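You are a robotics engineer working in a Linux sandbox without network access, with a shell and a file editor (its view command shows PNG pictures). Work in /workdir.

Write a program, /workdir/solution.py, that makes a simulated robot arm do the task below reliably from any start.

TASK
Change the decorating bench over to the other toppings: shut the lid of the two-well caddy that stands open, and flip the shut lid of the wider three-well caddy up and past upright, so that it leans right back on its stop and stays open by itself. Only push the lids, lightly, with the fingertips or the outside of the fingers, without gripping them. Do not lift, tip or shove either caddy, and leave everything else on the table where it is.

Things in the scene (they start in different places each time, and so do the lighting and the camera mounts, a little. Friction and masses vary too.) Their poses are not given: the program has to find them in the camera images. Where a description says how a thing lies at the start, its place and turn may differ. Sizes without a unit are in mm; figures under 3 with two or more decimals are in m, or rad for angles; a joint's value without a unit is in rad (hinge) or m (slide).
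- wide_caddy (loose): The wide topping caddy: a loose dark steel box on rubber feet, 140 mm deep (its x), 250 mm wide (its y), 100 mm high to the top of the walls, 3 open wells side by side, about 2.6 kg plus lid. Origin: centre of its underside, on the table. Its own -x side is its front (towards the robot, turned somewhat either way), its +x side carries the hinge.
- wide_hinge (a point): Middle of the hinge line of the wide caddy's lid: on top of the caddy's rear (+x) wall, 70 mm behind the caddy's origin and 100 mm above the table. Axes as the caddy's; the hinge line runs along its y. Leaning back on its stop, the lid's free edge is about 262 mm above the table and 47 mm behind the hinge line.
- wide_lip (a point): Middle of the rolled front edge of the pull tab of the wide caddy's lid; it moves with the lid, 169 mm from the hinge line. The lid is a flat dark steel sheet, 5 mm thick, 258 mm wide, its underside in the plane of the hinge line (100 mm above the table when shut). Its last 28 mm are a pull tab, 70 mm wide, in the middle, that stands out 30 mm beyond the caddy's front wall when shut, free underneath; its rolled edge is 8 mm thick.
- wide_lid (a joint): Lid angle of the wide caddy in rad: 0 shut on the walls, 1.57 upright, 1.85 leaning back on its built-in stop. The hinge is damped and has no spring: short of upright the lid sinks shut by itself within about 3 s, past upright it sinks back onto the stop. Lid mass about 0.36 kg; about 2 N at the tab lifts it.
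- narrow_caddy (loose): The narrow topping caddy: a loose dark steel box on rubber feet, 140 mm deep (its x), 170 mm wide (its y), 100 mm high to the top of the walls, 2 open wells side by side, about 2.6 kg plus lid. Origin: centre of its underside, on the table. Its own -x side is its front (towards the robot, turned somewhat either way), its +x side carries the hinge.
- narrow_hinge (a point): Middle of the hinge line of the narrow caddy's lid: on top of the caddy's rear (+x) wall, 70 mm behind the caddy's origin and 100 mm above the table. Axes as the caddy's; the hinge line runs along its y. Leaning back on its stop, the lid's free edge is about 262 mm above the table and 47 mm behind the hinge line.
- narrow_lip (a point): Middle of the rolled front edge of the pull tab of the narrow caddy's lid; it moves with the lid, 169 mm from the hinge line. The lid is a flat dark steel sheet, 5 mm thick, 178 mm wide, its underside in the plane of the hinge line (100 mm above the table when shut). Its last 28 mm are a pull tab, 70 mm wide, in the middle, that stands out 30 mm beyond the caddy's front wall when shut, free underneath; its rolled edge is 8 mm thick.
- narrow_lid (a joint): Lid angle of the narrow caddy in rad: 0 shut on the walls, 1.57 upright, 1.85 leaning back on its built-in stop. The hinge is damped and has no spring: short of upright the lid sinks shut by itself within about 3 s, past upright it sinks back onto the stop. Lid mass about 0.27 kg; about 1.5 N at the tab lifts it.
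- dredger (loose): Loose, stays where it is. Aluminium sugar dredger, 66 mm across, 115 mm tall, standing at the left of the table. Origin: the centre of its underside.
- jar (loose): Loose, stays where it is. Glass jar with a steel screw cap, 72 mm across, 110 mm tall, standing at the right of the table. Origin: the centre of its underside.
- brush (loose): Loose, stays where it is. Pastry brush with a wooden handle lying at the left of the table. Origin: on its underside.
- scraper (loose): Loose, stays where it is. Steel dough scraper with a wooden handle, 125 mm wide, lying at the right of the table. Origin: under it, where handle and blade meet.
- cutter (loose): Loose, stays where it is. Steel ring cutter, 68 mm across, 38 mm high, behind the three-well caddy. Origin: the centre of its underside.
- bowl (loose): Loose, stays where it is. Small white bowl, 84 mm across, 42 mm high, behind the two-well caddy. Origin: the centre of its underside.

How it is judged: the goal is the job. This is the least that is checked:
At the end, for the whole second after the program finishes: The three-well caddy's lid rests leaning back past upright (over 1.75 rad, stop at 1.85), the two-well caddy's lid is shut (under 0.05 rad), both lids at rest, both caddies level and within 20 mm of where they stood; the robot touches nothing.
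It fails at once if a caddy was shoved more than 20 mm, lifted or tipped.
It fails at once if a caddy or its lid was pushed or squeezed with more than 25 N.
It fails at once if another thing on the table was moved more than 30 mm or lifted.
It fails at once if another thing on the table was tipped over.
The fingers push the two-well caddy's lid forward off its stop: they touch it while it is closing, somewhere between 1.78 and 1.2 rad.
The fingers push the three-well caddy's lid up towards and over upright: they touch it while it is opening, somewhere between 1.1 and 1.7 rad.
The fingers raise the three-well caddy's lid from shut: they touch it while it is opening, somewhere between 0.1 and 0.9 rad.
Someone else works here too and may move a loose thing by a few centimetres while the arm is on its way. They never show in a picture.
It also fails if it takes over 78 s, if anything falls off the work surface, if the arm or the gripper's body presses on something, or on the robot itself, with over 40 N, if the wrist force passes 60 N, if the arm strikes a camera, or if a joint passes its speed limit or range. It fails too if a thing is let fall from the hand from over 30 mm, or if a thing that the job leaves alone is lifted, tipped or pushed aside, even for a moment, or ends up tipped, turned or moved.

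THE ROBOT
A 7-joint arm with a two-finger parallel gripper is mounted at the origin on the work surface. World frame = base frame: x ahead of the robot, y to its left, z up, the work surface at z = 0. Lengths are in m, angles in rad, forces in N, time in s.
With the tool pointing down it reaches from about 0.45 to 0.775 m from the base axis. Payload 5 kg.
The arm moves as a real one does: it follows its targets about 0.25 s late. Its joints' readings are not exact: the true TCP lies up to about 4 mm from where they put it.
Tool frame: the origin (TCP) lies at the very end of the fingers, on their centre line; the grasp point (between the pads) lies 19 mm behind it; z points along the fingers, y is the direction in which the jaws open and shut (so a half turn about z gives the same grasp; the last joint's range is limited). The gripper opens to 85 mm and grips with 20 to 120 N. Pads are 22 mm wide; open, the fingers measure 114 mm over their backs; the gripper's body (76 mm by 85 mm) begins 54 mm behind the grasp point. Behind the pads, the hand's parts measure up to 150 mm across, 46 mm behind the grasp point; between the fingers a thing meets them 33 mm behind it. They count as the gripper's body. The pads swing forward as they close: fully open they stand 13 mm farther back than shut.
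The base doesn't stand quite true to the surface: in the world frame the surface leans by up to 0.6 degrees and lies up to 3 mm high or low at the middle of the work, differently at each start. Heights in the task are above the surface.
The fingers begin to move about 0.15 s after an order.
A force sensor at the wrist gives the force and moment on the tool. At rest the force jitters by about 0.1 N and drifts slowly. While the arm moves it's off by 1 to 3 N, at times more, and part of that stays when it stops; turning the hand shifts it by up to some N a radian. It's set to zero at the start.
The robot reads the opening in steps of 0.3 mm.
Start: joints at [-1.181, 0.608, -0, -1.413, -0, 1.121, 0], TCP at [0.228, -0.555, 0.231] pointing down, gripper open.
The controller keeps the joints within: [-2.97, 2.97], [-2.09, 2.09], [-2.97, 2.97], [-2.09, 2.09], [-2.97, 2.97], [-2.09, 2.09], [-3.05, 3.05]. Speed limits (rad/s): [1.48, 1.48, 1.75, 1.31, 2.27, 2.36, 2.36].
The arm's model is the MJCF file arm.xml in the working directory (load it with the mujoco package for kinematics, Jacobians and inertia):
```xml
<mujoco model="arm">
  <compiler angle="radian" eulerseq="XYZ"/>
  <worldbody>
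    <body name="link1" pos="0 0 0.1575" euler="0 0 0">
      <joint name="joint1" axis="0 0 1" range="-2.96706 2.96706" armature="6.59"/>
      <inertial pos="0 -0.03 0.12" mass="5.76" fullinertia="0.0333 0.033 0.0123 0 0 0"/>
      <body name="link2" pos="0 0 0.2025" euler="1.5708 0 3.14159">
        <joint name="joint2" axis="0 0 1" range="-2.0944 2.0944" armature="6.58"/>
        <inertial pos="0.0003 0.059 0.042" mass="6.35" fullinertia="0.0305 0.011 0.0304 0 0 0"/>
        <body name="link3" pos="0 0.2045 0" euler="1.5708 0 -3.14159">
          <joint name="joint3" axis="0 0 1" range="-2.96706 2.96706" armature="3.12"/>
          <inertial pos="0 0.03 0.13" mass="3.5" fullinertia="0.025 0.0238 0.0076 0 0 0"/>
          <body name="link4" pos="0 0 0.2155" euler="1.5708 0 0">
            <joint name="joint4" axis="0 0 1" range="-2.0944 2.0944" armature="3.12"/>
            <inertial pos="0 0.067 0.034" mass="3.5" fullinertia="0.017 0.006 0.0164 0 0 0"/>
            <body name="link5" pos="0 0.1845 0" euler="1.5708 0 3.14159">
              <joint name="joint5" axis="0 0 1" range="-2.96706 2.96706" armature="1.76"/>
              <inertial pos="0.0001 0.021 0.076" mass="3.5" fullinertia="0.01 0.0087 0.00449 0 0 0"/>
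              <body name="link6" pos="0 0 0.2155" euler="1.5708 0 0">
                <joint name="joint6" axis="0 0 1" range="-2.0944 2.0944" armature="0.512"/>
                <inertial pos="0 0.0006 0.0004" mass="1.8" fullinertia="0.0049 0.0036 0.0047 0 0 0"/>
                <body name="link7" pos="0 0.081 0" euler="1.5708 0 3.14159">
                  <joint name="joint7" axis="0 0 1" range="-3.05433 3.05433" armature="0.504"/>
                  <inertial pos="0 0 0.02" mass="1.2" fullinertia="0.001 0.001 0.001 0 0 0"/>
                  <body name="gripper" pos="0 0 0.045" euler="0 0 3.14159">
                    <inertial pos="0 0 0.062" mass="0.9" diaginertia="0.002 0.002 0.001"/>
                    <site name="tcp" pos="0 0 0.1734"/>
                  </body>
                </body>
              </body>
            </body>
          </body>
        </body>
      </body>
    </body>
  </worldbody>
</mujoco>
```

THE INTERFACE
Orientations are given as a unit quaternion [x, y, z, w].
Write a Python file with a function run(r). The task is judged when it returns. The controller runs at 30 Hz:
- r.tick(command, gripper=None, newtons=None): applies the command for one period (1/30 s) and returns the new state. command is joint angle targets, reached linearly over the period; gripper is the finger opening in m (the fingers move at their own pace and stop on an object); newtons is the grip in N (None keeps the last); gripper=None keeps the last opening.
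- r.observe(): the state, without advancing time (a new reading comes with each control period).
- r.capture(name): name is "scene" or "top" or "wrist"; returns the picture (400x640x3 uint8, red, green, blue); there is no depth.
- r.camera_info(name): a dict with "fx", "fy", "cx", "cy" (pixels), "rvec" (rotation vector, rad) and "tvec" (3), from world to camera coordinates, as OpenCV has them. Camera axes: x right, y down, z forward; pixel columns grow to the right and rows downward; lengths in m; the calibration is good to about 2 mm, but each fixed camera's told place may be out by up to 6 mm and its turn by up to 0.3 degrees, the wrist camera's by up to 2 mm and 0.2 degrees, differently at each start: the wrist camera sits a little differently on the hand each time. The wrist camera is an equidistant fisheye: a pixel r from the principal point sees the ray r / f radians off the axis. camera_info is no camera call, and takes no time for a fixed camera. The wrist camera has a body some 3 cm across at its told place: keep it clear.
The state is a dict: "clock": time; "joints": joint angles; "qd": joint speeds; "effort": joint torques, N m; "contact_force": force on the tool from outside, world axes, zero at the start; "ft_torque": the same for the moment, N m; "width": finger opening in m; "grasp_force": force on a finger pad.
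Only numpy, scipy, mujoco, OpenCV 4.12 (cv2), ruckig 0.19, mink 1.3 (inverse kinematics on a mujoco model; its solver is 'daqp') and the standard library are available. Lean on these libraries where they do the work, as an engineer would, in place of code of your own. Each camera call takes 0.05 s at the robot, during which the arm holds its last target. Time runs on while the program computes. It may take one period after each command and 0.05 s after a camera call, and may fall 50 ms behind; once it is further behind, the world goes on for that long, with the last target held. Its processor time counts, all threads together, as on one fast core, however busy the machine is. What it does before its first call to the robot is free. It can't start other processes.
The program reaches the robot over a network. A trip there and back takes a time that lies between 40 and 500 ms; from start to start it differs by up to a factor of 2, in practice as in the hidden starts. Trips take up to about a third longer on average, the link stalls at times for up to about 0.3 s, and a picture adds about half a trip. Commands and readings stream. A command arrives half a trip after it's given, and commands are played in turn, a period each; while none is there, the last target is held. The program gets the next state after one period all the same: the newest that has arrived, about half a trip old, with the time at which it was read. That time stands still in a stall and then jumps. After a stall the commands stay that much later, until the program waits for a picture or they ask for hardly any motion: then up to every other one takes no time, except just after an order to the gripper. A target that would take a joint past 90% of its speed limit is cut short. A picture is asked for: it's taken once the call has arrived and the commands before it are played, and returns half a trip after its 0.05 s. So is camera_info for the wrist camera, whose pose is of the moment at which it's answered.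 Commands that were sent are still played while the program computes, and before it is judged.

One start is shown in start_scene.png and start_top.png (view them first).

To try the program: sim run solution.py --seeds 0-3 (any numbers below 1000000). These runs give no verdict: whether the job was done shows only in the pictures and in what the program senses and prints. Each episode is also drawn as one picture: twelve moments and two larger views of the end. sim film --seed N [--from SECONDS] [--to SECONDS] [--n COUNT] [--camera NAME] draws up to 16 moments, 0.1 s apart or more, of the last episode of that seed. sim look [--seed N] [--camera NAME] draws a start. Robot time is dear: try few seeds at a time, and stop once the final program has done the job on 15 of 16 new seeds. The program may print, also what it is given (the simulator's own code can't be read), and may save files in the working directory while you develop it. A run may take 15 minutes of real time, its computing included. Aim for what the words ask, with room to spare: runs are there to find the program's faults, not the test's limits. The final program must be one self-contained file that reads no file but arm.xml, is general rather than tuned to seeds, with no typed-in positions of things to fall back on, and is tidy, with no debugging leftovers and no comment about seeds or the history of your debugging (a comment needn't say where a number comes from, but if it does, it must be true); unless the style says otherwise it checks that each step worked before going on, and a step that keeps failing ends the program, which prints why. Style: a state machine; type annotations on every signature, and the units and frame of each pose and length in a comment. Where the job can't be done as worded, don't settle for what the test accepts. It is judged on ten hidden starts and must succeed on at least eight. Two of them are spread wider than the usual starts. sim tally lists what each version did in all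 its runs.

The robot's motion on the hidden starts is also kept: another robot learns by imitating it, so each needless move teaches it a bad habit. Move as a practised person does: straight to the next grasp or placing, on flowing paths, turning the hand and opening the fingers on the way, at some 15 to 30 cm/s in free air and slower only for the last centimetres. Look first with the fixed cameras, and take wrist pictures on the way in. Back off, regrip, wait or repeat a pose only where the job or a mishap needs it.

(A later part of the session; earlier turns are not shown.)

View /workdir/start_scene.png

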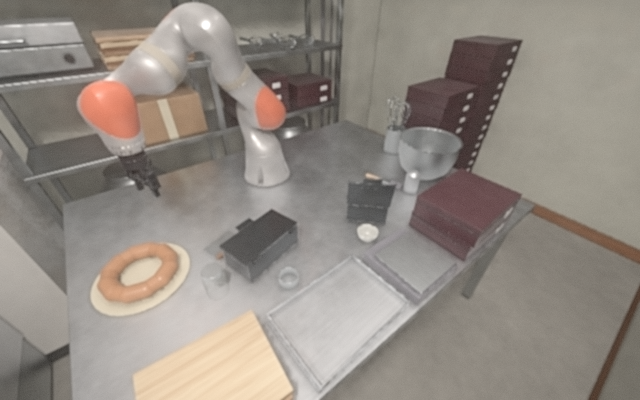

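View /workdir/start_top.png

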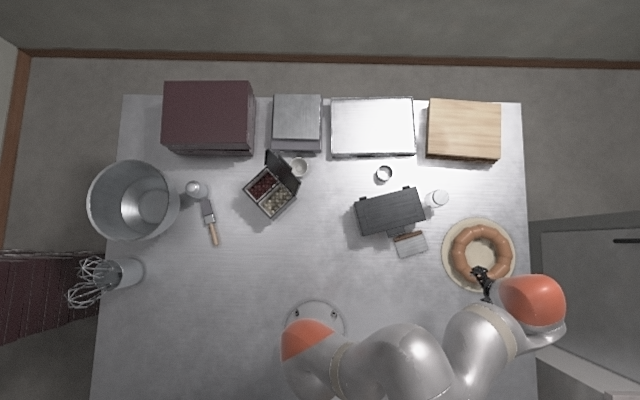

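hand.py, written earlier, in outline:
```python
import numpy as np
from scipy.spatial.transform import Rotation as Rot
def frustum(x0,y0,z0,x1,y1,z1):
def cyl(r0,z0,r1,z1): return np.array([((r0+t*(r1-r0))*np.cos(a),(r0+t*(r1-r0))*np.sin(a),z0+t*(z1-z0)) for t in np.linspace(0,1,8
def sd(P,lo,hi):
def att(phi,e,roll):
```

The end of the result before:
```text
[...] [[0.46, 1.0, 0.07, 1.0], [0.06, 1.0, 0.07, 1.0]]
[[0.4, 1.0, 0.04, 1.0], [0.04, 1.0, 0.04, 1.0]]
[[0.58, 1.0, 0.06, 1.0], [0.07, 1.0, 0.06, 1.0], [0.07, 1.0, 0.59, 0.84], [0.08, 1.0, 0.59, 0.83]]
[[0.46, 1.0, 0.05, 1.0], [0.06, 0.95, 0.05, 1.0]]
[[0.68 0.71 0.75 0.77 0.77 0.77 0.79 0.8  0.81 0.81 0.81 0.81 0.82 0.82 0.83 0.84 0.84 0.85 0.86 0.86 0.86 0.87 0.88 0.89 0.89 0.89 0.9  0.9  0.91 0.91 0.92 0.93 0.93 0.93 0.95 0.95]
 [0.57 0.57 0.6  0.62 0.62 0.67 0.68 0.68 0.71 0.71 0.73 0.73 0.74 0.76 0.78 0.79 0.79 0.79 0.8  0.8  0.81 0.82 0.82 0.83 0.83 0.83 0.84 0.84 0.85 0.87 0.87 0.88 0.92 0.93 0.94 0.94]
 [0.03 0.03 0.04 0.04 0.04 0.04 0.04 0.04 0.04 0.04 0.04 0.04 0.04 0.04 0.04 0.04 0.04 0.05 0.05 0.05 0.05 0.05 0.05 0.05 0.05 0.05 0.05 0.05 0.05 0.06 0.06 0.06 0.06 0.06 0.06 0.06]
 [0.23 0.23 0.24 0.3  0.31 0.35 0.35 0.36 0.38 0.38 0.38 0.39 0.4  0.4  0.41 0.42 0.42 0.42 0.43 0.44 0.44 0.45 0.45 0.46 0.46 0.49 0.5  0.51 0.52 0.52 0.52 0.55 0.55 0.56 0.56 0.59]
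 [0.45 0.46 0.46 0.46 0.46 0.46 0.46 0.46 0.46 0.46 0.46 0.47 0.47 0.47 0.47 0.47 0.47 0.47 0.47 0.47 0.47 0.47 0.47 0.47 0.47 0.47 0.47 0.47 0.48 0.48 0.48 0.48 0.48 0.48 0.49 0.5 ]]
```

```bash
cd /workdir; cat > a.py <<'E'
from hand import *
import multiprocessing as mp
def f(a):
    sw,sl=a;s=f'swing {sw} slant {sl}: '
    for roll in (0,.35,.6,.8,1.0,1.2,1.4,1.57):
        R=att(*np.degrees([sw,sl,-roll]))
        def m(x,y):
            c,o,_=margin(np.array([x,y,66]),R);P=H@R.T+[x,y,66]
            return min(c,o)
        b=max((m(x,y),x,y) for x in range(-40,-19,2) for y in range(13,32,3))
        s+=f'| r{roll} {b[0]:.1f} {b[1:]} '
    return s
print('\n'.join(mp.Pool(4).map(f,[(a,b) for b in (.44,.62,.75) for a in (0,.5,.85,1.05,1.2,1.3,1.4)])))
E
OMP_NUM_THREADS=1 OPENBLAS_NUM_THREADS=1 python a.py; sim film --seed 4 --from 4.4 --to 7.4 --n 16 --camera scene
```

```text
swing 0 slant 0.44: | r0 13.3 (-20, 28) | r0.35 11.6 (-24, 25) | r0.6 9.7 (-26, 25) | r0.8 7.8 (-26, 28) | r1.0 7.4 (-28, 22) | r1.2 6.9 (-28, 19) | r1.4 6.6 (-26, 31) | r1.57 7.4 (-26, 16) 
swing 0.5 slant 0.44: | r0 12.5 (-24, 19) | r0.35 13.0 (-24, 13) | r0.6 11.7 (-26, 13) | r0.8 9.6 (-26, 25) | r1.0 8.7 (-28, 22) | r1.2 7.8 (-30, 22) | r1.4 7.1 (-30, 19) | r1.57 6.8 (-30, 22) 
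swing 0.85 slant 0.44: | r0 12.2 (-24, 22) | r0.35 12.6 (-28, 16) | r0.6 12.0 (-28, 16) | r0.8 10.8 (-28, 16) | r1.0 9.3 (-30, 16) | r1.2 6.9 (-32, 16) | r1.4 6.4 (-24, 31) | r1.57 6.5 (-34, 22) 
swing 1.05 slant 0.44: | r0 9.5 (-28, 25) | r0.35 11.9 (-28, 19) | r0.6 11.3 (-30, 19) | r0.8 10.6 (-30, 19) | r1.0 9.6 (-32, 16) | r1.2 6.8 (-32, 28) | r1.4 6.8 (-22, 31) | r1.57 6.6 (-24, 31) 
swing 1.2 slant 0.44: | r0 3.0 (-36, 31) | r0.35 4.7 (-36, 28) | r0.6 8.6 (-34, 22) | r0.8 10.5 (-30, 22) | r1.0 9.0 (-32, 22) | r1.2 7.3 (-22, 31) | r1.4 7.6 (-22, 31) | r1.57 7.1 (-24, 31) 
swing 1.3 slant 0.44: | r0 -2.0 (-40, 31) | r0.35 0.3 (-40, 31) | r0.6 3.8 (-38, 28) | r0.8 7.2 (-36, 22) | r1.0 9.0 (-34, 22) | r1.2 7.6 (-22, 31) | r1.4 7.6 (-22, 31) | r1.57 7.3 (-34, 28) 
swing 1.4 slant 0.44: | r0 -8.4 (-40, 31) | r0.35 -8.6 (-40, 31) | r0.6 -3.3 (-40, 31) | r0.8 2.9 (-40, 28) | r1.0 7.2 (-36, 25) | r1.2 7.6 (-26, 31) | r1.4 7.3 (-22, 31) | r1.57 7.4 (-22, 31) 
swing 0 slant 0.62: | r0 10.8 (-24, 31) | r0.35 9.6 (-28, 28) | r0.6 7.9 (-30, 25) | r0.8 5.9 (-30, 28) | r1.0 5.4 (-32, 22) | r1.2 4.6 (-32, 22) | r1.4 4.7 (-30, 28) | r1.57 4.7 (-30, 19) 
swing 0.5 slant 0.62: | r0 10.0 (-28, 22) | r0.35 11.2 (-28, 16) | r0.6 10.0 (-28, 16) | r0.8 7.9 (-30, 28) | r1.0 6.8 (-32, 25) | r1.2 5.4 (-32, 28) | r1.4 5.5 (-34, 22) | r1.57 5.3 (-34, 22) 
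swing 0.85 slant 0.62: | r0 9.8 (-22, 31) | r0.35 10.2 (-30, 22) | r0.6 9.5 (-30, 22) | r0.8 8.9 (-32, 16) | r1.0 7.5 (-32, 19) | r1.2 5.9 (-34, 28) | r1.4 4.9 (-36, 28) | r1.57 4.4 (-34, 28) 
swing 1.05 slant 0.62: | r0 10.0 (-30, 25) | r0.35 10.0 (-32, 22) | r0.6 9.2 (-32, 22) | r0.8 8.3 (-30, 28) | r1.0 7.6 (-34, 19) | r1.2 5.4 (-34, 31) | r1.4 4.4 (-34, 31) | r1.57 4.6 (-32, 31) 
swing 1.2 slant 0.62: | r0 3.7 (-36, 31) | r0.35 4.1 (-38, 28) | r0.6 7.9 (-34, 22) | r0.8 8.3 (-30, 28) | r1.0 7.5 (-34, 22) | r1.2 5.5 (-36, 22) | r1.4 4.6 (-36, 31) | r1.57 5.0 (-34, 31) 
swing 1.3 slant 0.62: | r0 -0.1 (-38, 31) | r0.35 -0.2 (-40, 31) | r0.6 3.1 (-40, 31) | r0.8 7.3 (-36, 25) | r1.0 7.4 (-34, 25) | r1.2 6.0 (-36, 22) | r1.4 4.2 (-36, 31) | r1.57 5.2 (-36, 31) 
swing 1.4 slant 0.62: | r0 -3.4 (-40, 31) | r0.35 -4.9 (-40, 31) | r0.6 -4.0 (-40, 31) | r0.8 2.8 (-40, 31) | r1.0 6.9 (-36, 25) | r1.2 5.4 (-36, 25) | r1.4 3.8 (-36, 31) | r1.57 4.8 (-36, 31) 
swing 0 slant 0.75: | r0 9.5 (-28, 31) | r0.35 8.1 (-30, 28) | r0.6 6.2 (-32, 28) | r0.8 5.1 (-34, 25) | r1.0 4.5 (-34, 25) | r1.2 3.8 (-34, 22) | r1.4 3.0 (-32, 31) | r1.57 3.5 (-32, 19) 
swing 0.5 slant 0.75: | r0 8.5 (-30, 25) | r0.35 9.8 (-30, 16) | r0.6 8.2 (-30, 25) | r0.8 7.1 (-32, 28) | r1.0 5.9 (-34, 28) | r1.2 4.4 (-36, 25) | r1.4 4.3 (-36, 25) | r1.57 4.0 (-36, 22) 
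swing 0.85 slant 0.75: | r0 8.5 (-30, 28) | r0.35 8.2 (-30, 28) | r0.6 8.0 (-32, 22) | r0.8 7.0 (-32, 25) | r1.0 5.8 (-34, 19) | r1.2 4.7 (-36, 31) | r1.4 3.5 (-38, 28) | r1.57 3.4 (-38, 28) 
swing 1.05 slant 0.75: | r0 8.7 (-32, 28) | r0.35 8.4 (-34, 25) | r0.6 7.6 (-34, 25) | r0.8 7.0 (-30, 31) | r1.0 6.4 (-34, 25) | r1.2 4.3 (-36, 31) | r1.4 3.5 (-38, 31) | r1.57 3.3 (-38, 31) 
swing 1.2 slant 0.75: | r0 6.0 (-34, 31) | r0.35 6.7 (-34, 28) | r0.6 7.1 (-36, 25) | r0.8 6.6 (-36, 22) | r1.0 6.1 (-34, 28) | r1.2 5.0 (-36, 25) | r1.4 3.2 (-38, 31) | r1.57 2.9 (-38, 31) 
swing 1.3 slant 0.75: | r0 1.7 (-36, 31) | r0.35 2.4 (-38, 31) | r0.6 3.1 (-40, 31) | r0.8 6.3 (-36, 25) | r1.0 6.2 (-34, 28) | r1.2 4.8 (-36, 28) | r1.4 2.9 (-38, 31) | r1.57 2.3 (-38, 31) 
swing 1.4 slant 0.75: | r0 -0.6 (-38, 31) | r0.35 -2.4 (-40, 31) | r0.6 -1.8 (-40, 31) | r0.8 0.9 (-40, 31) | r1.0 5.5 (-36, 28) | r1.2 4.6 (-36, 31) | r1.4 2.7 (-38, 31) | r1.57 1.8 (-40, 31) 
picture: /workdir/pics/part_0_4.png
```

View /workdir/pics/part_0_4.png

```bash
cd /workdir; sed -n '/^class Arm/,$p' solution.py
```

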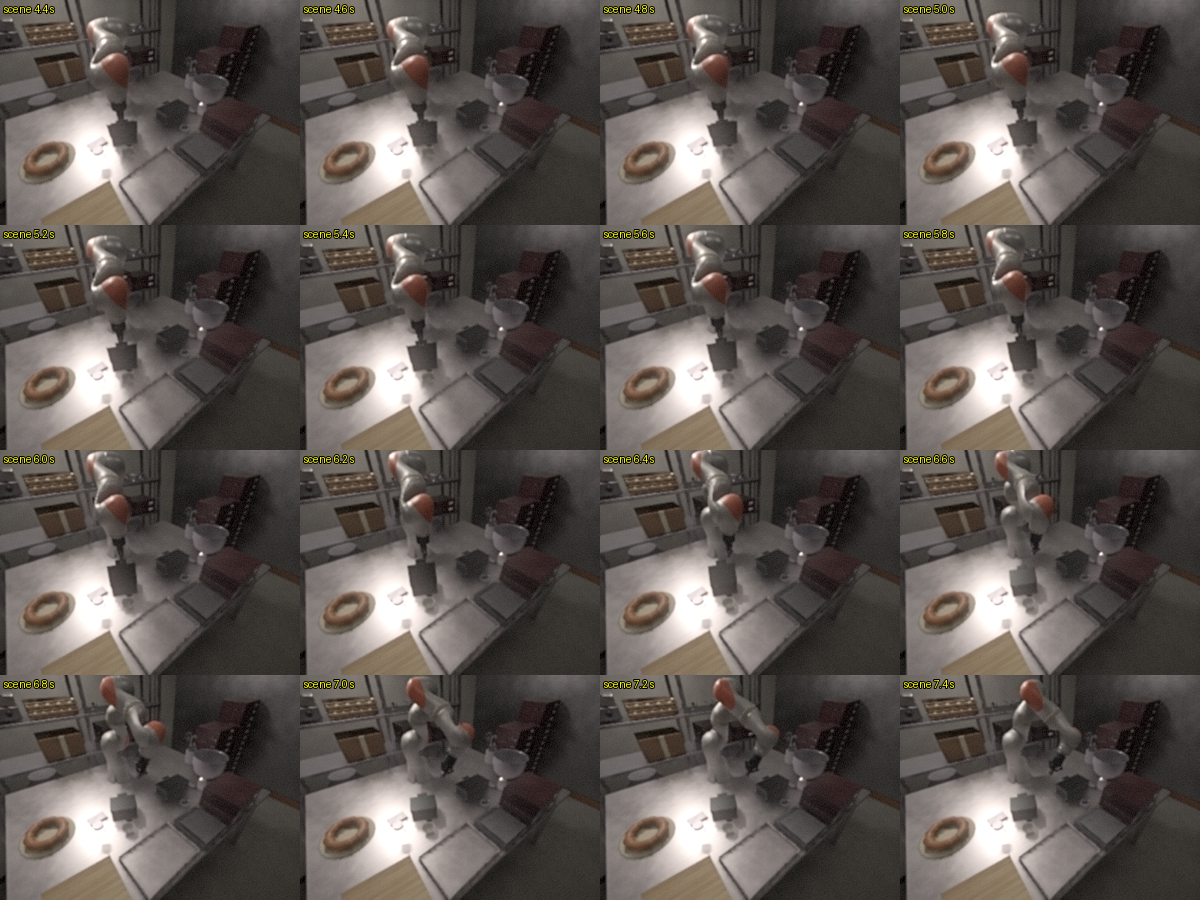

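```text
class Arm:
    """Kinematics, smooth paths and pictures."""

    def __init__(self, robot: Any) -> None:
        self.model = mujoco.MjModel.from_xml_path("arm.xml")
        self.data = mujoco.MjData(self.model)
        self.configuration = mink.Configuration(self.model)
        self.tool_task = mink.FrameTask("tcp", "site", position_cost=1.0, orientation_cost=0.3)
        self.elbow_up = mink.PostureTask(self.model, cost=[0, 0, 0.1, 0, 0, 0, 0])
        self.elbow_up.set_target(np.zeros(7))
        self.limits = [mink.ConfigurationLimit(self.model, min_distance_from_limits=0.02)]

        self.robot = robot
        self.target = np.array(robot.observe()["joints"])  # rad, the last command
        self.moved_at = 0.0                                # s, when the last path ended
        self.wrist_info = robot.camera_info("wrist")
        (tcp, tool), (eye, axes) = self.pose(self.target), camera_pose(self.wrist_info)
        self.camera_mount: Pose = (tool.T @ (eye - tcp), tool.T @ axes)  # m, tool frame

    def pose(self, joints: Array) -> Pose:
        """The tool's pose at `joints` (rad)."""
        self.data.qpos[:] = joints
        mujoco.mj_kinematics(self.model, self.data)
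        site = self.data.site("tcp")
        return site.xpos.copy(), site.xmat.reshape(3, 3).copy()

    def solve(self, pose: Pose, near: Array) -> Array:
        """Joints (rad) that put the tool at `pose`, found from the joints `near`."""
        self.configuration.update(near)
        self.tool_task.set_target(
            mink.SE3.from_rotation_and_translation(mink.SO3.from_matrix(pose[1]), pose[0]))
        for _ in range(40):
            step = mink.solve_ik(self.configuration, [self.tool_task, self.elbow_up], 1.0, "daqp",
                                 damping=1e-5, limits=self.limits)
            size = abs(step).max()
            self.configuration.integrate_inplace(step, 0.3 / max(size, 0.3))
            if size < 2e-3:
                break
        if np.linalg.norm(self.tool_task.compute_error(self.configuration) * self.tool_task.cost) > 0.004:
            raise JobFailed(f"the arm cannot reach {np.round(pose[0], 3)}")
        return self.configuration.q

    def knots(self, stroke: Sequence[tuple[Array, float]], axes: Array) -> list[Knot]:
        """Knots for TCP points (m, world) with their speeds (m/s), the tool keeping `axes`."""
        knots, joints = [], self.target
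        for point, speed in stroke:
            joints = self.solve((point, axes), joints)
            knots.append((joints, speed))
        return knots

    def travel(self, start: Array, goal: Pose, heights: tuple[float, float]) -> list[Knot]:
        """Knots of a free-air swing from the joints `start`, by way of two heights (m, world z)."""
        end = self.solve(goal, np.r_[bearing(wrist_centre(goal)), start[1:]])
        knots = []
        for share, height in zip((0.25, 0.7), heights):
            joints = start + share * (end - start)
            point, axes = self.pose(joints)
            point[2] = height
            while wrist_reach((point, axes)) < NEAR_REACH:
                point[:2] *= 1.01
            while wrist_reach((point, axes)) > FAR_REACH:
                point[:2] *= 0.99
            knots.append((self.solve((point, axes), joints), FREE_SPEED))
        return knots + [(end, FREE_SPEED)]

    def schedule(self, knots: Sequence[Knot]) -> Array:
        """Joint targets (rad), one a period, along the B-spline from the last target on."""
        controls = np.array([[*joints, speed] for joints, speed in [(self.target, knots[0][1]), *knots]])
        spans = len(controls) - 3
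        spline = BSpline(np.pad(np.arange(spans + 1.0), 3, "edge"), controls, 3)
        s = np.linspace(0, spans, 400)
        path = spline(s)
        slope = np.gradient([self.pose(joints)[0] for joints in path[:, :7]], s, axis=0)
        bend = np.gradient(slope, s, axis=0)
        pace = np.max([np.linalg.norm(slope, axis=1) / path[:, 7],
                       np.sqrt(np.linalg.norm(bend, axis=1) / BEND_ACCELERATION),
                       (abs(spline(s, 1)[:, :7]) / JOINT_SPEEDS).max(1)], axis=0)
        cruise = cumulative_trapezoid(gaussian_filter1d(pace, 3, mode="nearest"), s, initial=0)  # s

        # Ruckig eases the cruising clock in and out.
        request, clock = ruckig.InputParameter(1), ruckig.Trajectory(1)
        request.current_position, request.target_position = [0.0], [cruise[-1]]
        request.max_velocity, request.max_acceleration = [1.0], [1 / RAMP_TIME]
        request.max_jerk = [2 / RAMP_TIME ** 2]
        ruckig.Ruckig(1).calculate(request, clock)
        eased = [clock.at_time(t)[0][0] for t in np.arange(PERIOD, clock.duration + PERIOD, PERIOD)]
        return spline(np.interp(eased, cruise, s))[:, :7]

    def command(self, joints: Array) -> Array:
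        """Send one target with the fingers shut; returns the force on the tool (N, world)."""
        self.target = joints
        return np.array(self.robot.tick(joints, gripper=0.0, newtons=GRIP)["contact_force"])

    def follow(self, knots: Sequence[Knot]) -> bool:
        """Move along the knots. If something resists, go back the same way and return False."""
        targets = self.schedule(knots)
        unloaded = np.array(self.robot.observe()["contact_force"])
        load = np.zeros(3)  # N, world, smoothed
        free = True
        for count, joints in enumerate(targets):
            load += 0.5 * (self.command(joints) - unloaded - load)
            if np.linalg.norm(load) > FORCE_LIMIT:
                for back in targets[:count][::-1]:
                    self.command(back)
                free = False
                break
        self.moved_at = self.robot.observe()["clock"]
        return free

    def hold(self, seconds: float) -> None:
        for _ in range(round(seconds / PERIOD)):
            self.command(self.target)

    def wrist_view(self) -> View:
        """A wrist picture, taken as the arm comes to rest."""
        self.hold(self.moved_at + SETTLE_TIME - self.robot.observe()["clock"])
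        image = self.robot.capture("wrist")
        state = self.robot.observe()
        tcp, tool = self.pose(state["joints"] - PICTURE_AGE * state["qd"])
        eye, axes = self.camera_mount
        return View(image, self.wrist_info, (tcp + tool @ eye, tool @ axes), on_wrist=True)

    def fixed_view(self, name: str) -> View:
        """A fixed camera's picture, with the arm masked out."""
        image, info = self.robot.capture(name), self.robot.camera_info(name)
        view = View(image, info, camera_pose(info), on_wrist=False)
        tcp, tool = self.pose(self.robot.observe()["joints"])
        for behind, radius in HAND_SPHERES:
            view.hide(tcp - behind * tool[:, 2], radius)
        elbow, wrist = self.data.body("link4").xpos, self.data.body("link6").xpos
        for centre in (*np.linspace(SHOULDER, elbow, 6), *np.linspace(elbow, wrist, 6)):
            view.hide(centre, LINK_RADIUS)
        return view


# ---------------------------------------------------------------- the two strokes

@dataclass(frozen=True)
class Shutting:
    """Fingers down behind the open lid's tab, then drawn forward until the lid sinks away."""
    caddy: Caddy
    camera_side: float  # +1 or -1: the camera rides towards the caddy's +y or -y

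    def standoff(self) -> Pose:
        """Above and behind the tab, the hand leaning outward only as far as the reach demands."""
        point = self.caddy.point([0.155, 0, OVER_LIDS])
        heading = np.clip(self.caddy.pose[3], bearing(point) - 0.6, bearing(point) + 0.6)  # rad
        x = self.camera_side * turn(UP, heading)[:, 1]
        axes = np.column_stack([x, np.cross(-UP, x), -UP])
        for _ in range(30):
            if wrist_reach((point, axes)) > FAR_REACH:
                axes = turn(unit(np.cross(point, UP)), 0.02) @ axes
        return point, axes

    def stroke(self) -> list[tuple[Array, float]]:
        """TCP points (m, world) and speeds (m/s)."""
        # m, caddy x and z. The tip rises a little faster than the lip, so friction cannot jam it.
        profile = ((0.170, 0.270, FREE_SPEED), (0.172, 0.231, PUSH_SPEED), (0.145, 0.239, TOUCH_SPEED),
                   (0.122, 0.247, TOUCH_SPEED), (0.090, 0.252, PUSH_SPEED), (0.050, 0.253, PUSH_SPEED),
                   (0.005, 0.255, PUSH_SPEED))
        return [(self.caddy.point([x, 0, z]), speed) for x, z, speed in profile]


@dataclass(frozen=True)
class Opening:
    """Fingers slanted in under the shut lid's tab, then carried round the hinge with it."""
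    caddy: Caddy
    swing: float  # rad, how far the hand is swung from the caddy's front towards its +y side
    slant: float  # rad, how far the fingers point below level

    @staticmethod
    def choose(caddy: Caddy, neighbour: Caddy, swings: Array) -> "Opening":
        """The most head-on approach that the elbow can fold for and that clears the neighbour."""
        options = [Opening(caddy, swing, slant) for slant in (0.44, 0.53, 0.62) for swing in swings]
        return min(options, key=lambda option: option.cost(replace(neighbour, lid=SHUT)))

    def cost(self, neighbour: Caddy) -> float:
        tip, axes = self.caddy.point(self.under_tab()), self.axes()
        behind, radii = np.transpose(HAND_SPHERES)
        room = (neighbour.distance(tip - np.outer(behind, axes[:, 2])) - radii).min()  # m
        slack = min(wrist_reach((self.lifting(angle), axes)) for angle in (0.3, 0.6, 0.9, 1.2)) - NEAR_REACH  # m
        return (abs(self.swing) + 10 * max(abs(self.swing) - 1.05, 0) + self.slant
                + 20 * max(0.02 - slack, 0) + 1000 * max(-slack, 0)
                + 20 * max(0.04 - room, 0) + 300 * max(0.015 - room, 0))

    def side(self) -> float:
        """+1 if the fingers point to the left as seen from the robot's base, else -1."""
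        return 1.0 if self.caddy.pose[3] - self.swing > bearing(self.caddy.point(self.under_tab())) else -1.0

    def axes(self) -> Array:
        """Tool axes (world). A roll spares the last joint and keeps the linkage off the wall."""
        roll = self.side() * np.interp(abs(self.swing), (0.85, 1.2, 1.4), (0.35, 0.8, 1.3))  # rad
        angles = [-self.swing, np.pi / 2 + self.slant, np.pi + roll]
        return self.caddy.axes() @ Rotation.from_euler("ZYZ", angles).as_matrix()

    def under_tab(self) -> Array:
        """TCP (m, caddy) below the tab, about equally far from missing it and from the wall."""
        from_wall = np.interp(abs(self.swing), (0.35, 1.2), (0.022, 0.030))
        return np.array([-HALF_DEPTH - from_wall, np.interp(self.swing, (-0.9, 0.9), (-0.019, 0.019)), 0.068])

    def backed_off(self, distance: float, rise: float) -> Array:
        """TCP (m, world) drawn back and up (m) from under the tab, slantwise away from the wall."""
        heading = 0.7 * self.swing
        return self.caddy.point(self.under_tab() + [-distance * np.cos(heading), distance * np.sin(heading), rise])

    def lifting(self, angle: float) -> Array:
        """TCP (m, world) that holds the lid at `angle` (rad); clear of the wall it slides in deeper."""
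        x, y, _ = self.under_tab()
        radius = np.interp(angle, (0.3, 1.3), (HALF_DEPTH - x, 0.150))                 # m, lid x
        below = np.interp(angle, (0.3, 1.7), (0.018, 0.005 + 0.006 * abs(self.swing)))  # m, lid -z
        return self.caddy.lid_point(angle, [radius, y, -below])

    def standoff(self) -> Pose:
        """Short of the tab and above a shut lid's top, turned aside if the reach demands."""
        point, axes = self.backed_off(0.07, 0.065), self.axes()
        for _ in range(40):
            if wrist_reach((point, axes)) < NEAR_REACH:
                axes = turn(UP, 0.02 * self.side()) @ axes
        return point, axes

    def stroke(self) -> list[tuple[Array, float]]:
        """TCP points (m, world) and speeds (m/s)."""
        stroke = [(self.backed_off(0.05, 0.01), FREE_SPEED), (self.backed_off(0.02, 0.0), TOUCH_SPEED),
                  (self.backed_off(0.0, -0.003), TOUCH_SPEED)]
        stroke += [(self.lifting(angle), np.interp(angle, (0.05, 0.35), (TOUCH_SPEED, PUSH_SPEED)))
                   for angle in np.r_[-0.04, 0.05, np.linspace(0.18, 1.74, 11), 1.74]]
        # The lid is left past upright but short of its stop, and sinks back by itself.
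        away = self.caddy.axes() @ [-0.04, 0.0, 0.005]
        return stroke + [(stroke[-1][0] + away, FREE_SPEED)]


# ---------------------------------------------------------------- the job

class State(Enum):
    SURVEY = auto()
    REACH_NARROW = auto()
    SIGHT_NARROW = auto()
    SHUT_NARROW = auto()
    CHECK_NARROW = auto()
    REACH_WIDE = auto()
    SIGHT_WIDE = auto()
    OPEN_WIDE = auto()
    CHECK_WIDE = auto()
    LAST_LOOK = auto()
    DONE = auto()


class Job:
    """The state machine: each handler does one step and names the next."""
    SWINGS = np.linspace(-1.4, 1.4, 57)  # rad, approaches to choose from

    narrow: Caddy
    wide: Caddy
    opening: Opening
    seen_shut: Optional[bool]

    def __init__(self, robot: Any) -> None:
        self.arm = Arm(robot)
        self.state = State.SURVEY
        self.failures = dict.fromkeys(State, 0)

    def run(self) -> None:
        handlers: dict[State, Callable[[], State]] = {
            State.SURVEY: self.survey,
            State.REACH_NARROW: self.reach_narrow,
            State.SIGHT_NARROW: self.sight_narrow,
            State.SHUT_NARROW: self.shut_narrow,
            State.CHECK_NARROW: self.check_narrow,
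            State.REACH_WIDE: self.reach_wide,
            State.SIGHT_WIDE: self.sight_wide,
            State.OPEN_WIDE: self.open_wide,
            State.CHECK_WIDE: self.check_wide,
            State.LAST_LOOK: self.last_look,
        }
        while self.state is not State.DONE:
            self.state = handlers[self.state]()

    def retry(self, state: State, reason: str) -> State:
        self.failures[self.state] += 1
        if self.failures[self.state] >= MAX_FAILURES:
            raise JobFailed(reason)
        print(f"{self.state.name}: {reason}; trying again")
        return state

    def survey(self) -> State:
        view = self.arm.fixed_view("top")
        wide_support, self.wide = view.find(WIDE_HALF_WIDTH, SHUT)
        narrow_support, self.narrow = view.find(NARROW_HALF_WIDTH, ON_STOP)
        if min(wide_support, narrow_support) < MIN_SUPPORT:
            return self.retry(State.SURVEY, "the top picture does not show both caddies")
        self.opening = Opening.choose(self.wide, self.narrow, self.SWINGS)
        return State.REACH_NARROW

    def reach_narrow(self) -> State:
        standoff = Shutting(self.narrow, self.opening.side()).standoff()
        if not self.arm.follow(self.arm.travel(self.arm.target, standoff, (OVER_LIDS + 0.01,) * 2)):
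            return self.retry(State.REACH_NARROW, "the way to the two-well caddy is blocked")
        return State.SIGHT_NARROW

    def sight_narrow(self) -> State:
        support, caddy = self.arm.wrist_view().refind(self.narrow)
        if support < MIN_SUPPORT:
            return self.retry(State.SIGHT_NARROW, "the wrist picture does not show the two-well caddy")
        self.narrow = caddy
        return State.SHUT_NARROW

    def shut_narrow(self) -> State:
        shutting = Shutting(self.narrow, self.opening.side())
        knots = self.arm.knots(shutting.stroke(), shutting.standoff()[1])
        knots += self.arm.travel(knots[-1][0], self.opening.standoff(), (0.26, 0.20))
        if not self.arm.follow(knots):
            return self.retry(State.SIGHT_NARROW, "something resists the push on the two-well caddy's lid")
        return State.CHECK_NARROW

    def narrow_is_shut(self) -> Optional[bool]:
        """The verdict of the first fixed camera that can tell; None if neither can."""
        for name in ("top", "scene"):
            verdict = self.arm.fixed_view(name).lid_is_shut(self.narrow)
            if verdict is not None:
                return verdict
        return None

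    def check_narrow(self) -> State:
        """A lid that is hidden or still sinking is left to the last look."""
        self.seen_shut = self.narrow_is_shut()
        if self.seen_shut is False:
            return self.retry(State.REACH_NARROW, "the two-well caddy's lid is still open")
        return State.SIGHT_WIDE

    def reach_wide(self) -> State:
        if not self.arm.follow(self.arm.travel(self.arm.target, self.opening.standoff(), (OVER_LIDS, 0.25))):
            return self.retry(State.REACH_WIDE, "the way to the three-well caddy is blocked")
        return State.SIGHT_WIDE

    def sight_wide(self) -> State:
        support, caddy = self.arm.wrist_view().refind(self.wide)
        if support < MIN_SUPPORT:
            return self.retry(State.SIGHT_WIDE, "the wrist picture does not show the three-well caddy")
        self.wide = caddy
        self.opening = Opening.choose(caddy, self.narrow, self.SWINGS[abs(self.SWINGS - self.opening.swing) < 0.5])
        return State.OPEN_WIDE

    def open_wide(self) -> State:
        if not self.arm.follow(self.arm.knots(self.opening.stroke(), self.opening.axes())):
            return self.retry(State.SIGHT_WIDE, "something resists the push on the three-well caddy's lid")
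        return State.CHECK_WIDE

    def check_wide(self) -> State:
        angle = self.arm.wrist_view().raised_lid(self.wide)
        if angle is not None and UPRIGHT < angle < NEARLY_ON_STOP:
            self.arm.hold(1.5)  # s, it is still sinking back
            angle = self.arm.wrist_view().raised_lid(self.wide)
        if angle is None and self.arm.fixed_view("top").lid_is_shut(self.wide) is False:
            angle = ON_STOP
        if angle is None or angle < NEARLY_ON_STOP:
            return self.retry(State.REACH_WIDE, "the three-well caddy's lid is not on its stop")
        return State.LAST_LOOK

    def last_look(self) -> State:
        verdict = self.seen_shut or self.narrow_is_shut()
        if verdict is None:
            return self.retry(State.LAST_LOOK, "no camera confirms that the two-well caddy's lid is shut")
        if not verdict:
            return self.retry(State.REACH_NARROW, "the two-well caddy's lid is still open")
        return State.DONE


def run(r: Any) -> None:
    cv2.setNumThreads(1)
    job = Job(r)
    try:
        job.run()
        print("Done: the two-well caddy is shut and the three-well caddy stands open.")
    except JobFailed as reason:
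        print(f"Stopped in {job.state.name}: {reason}.")
```

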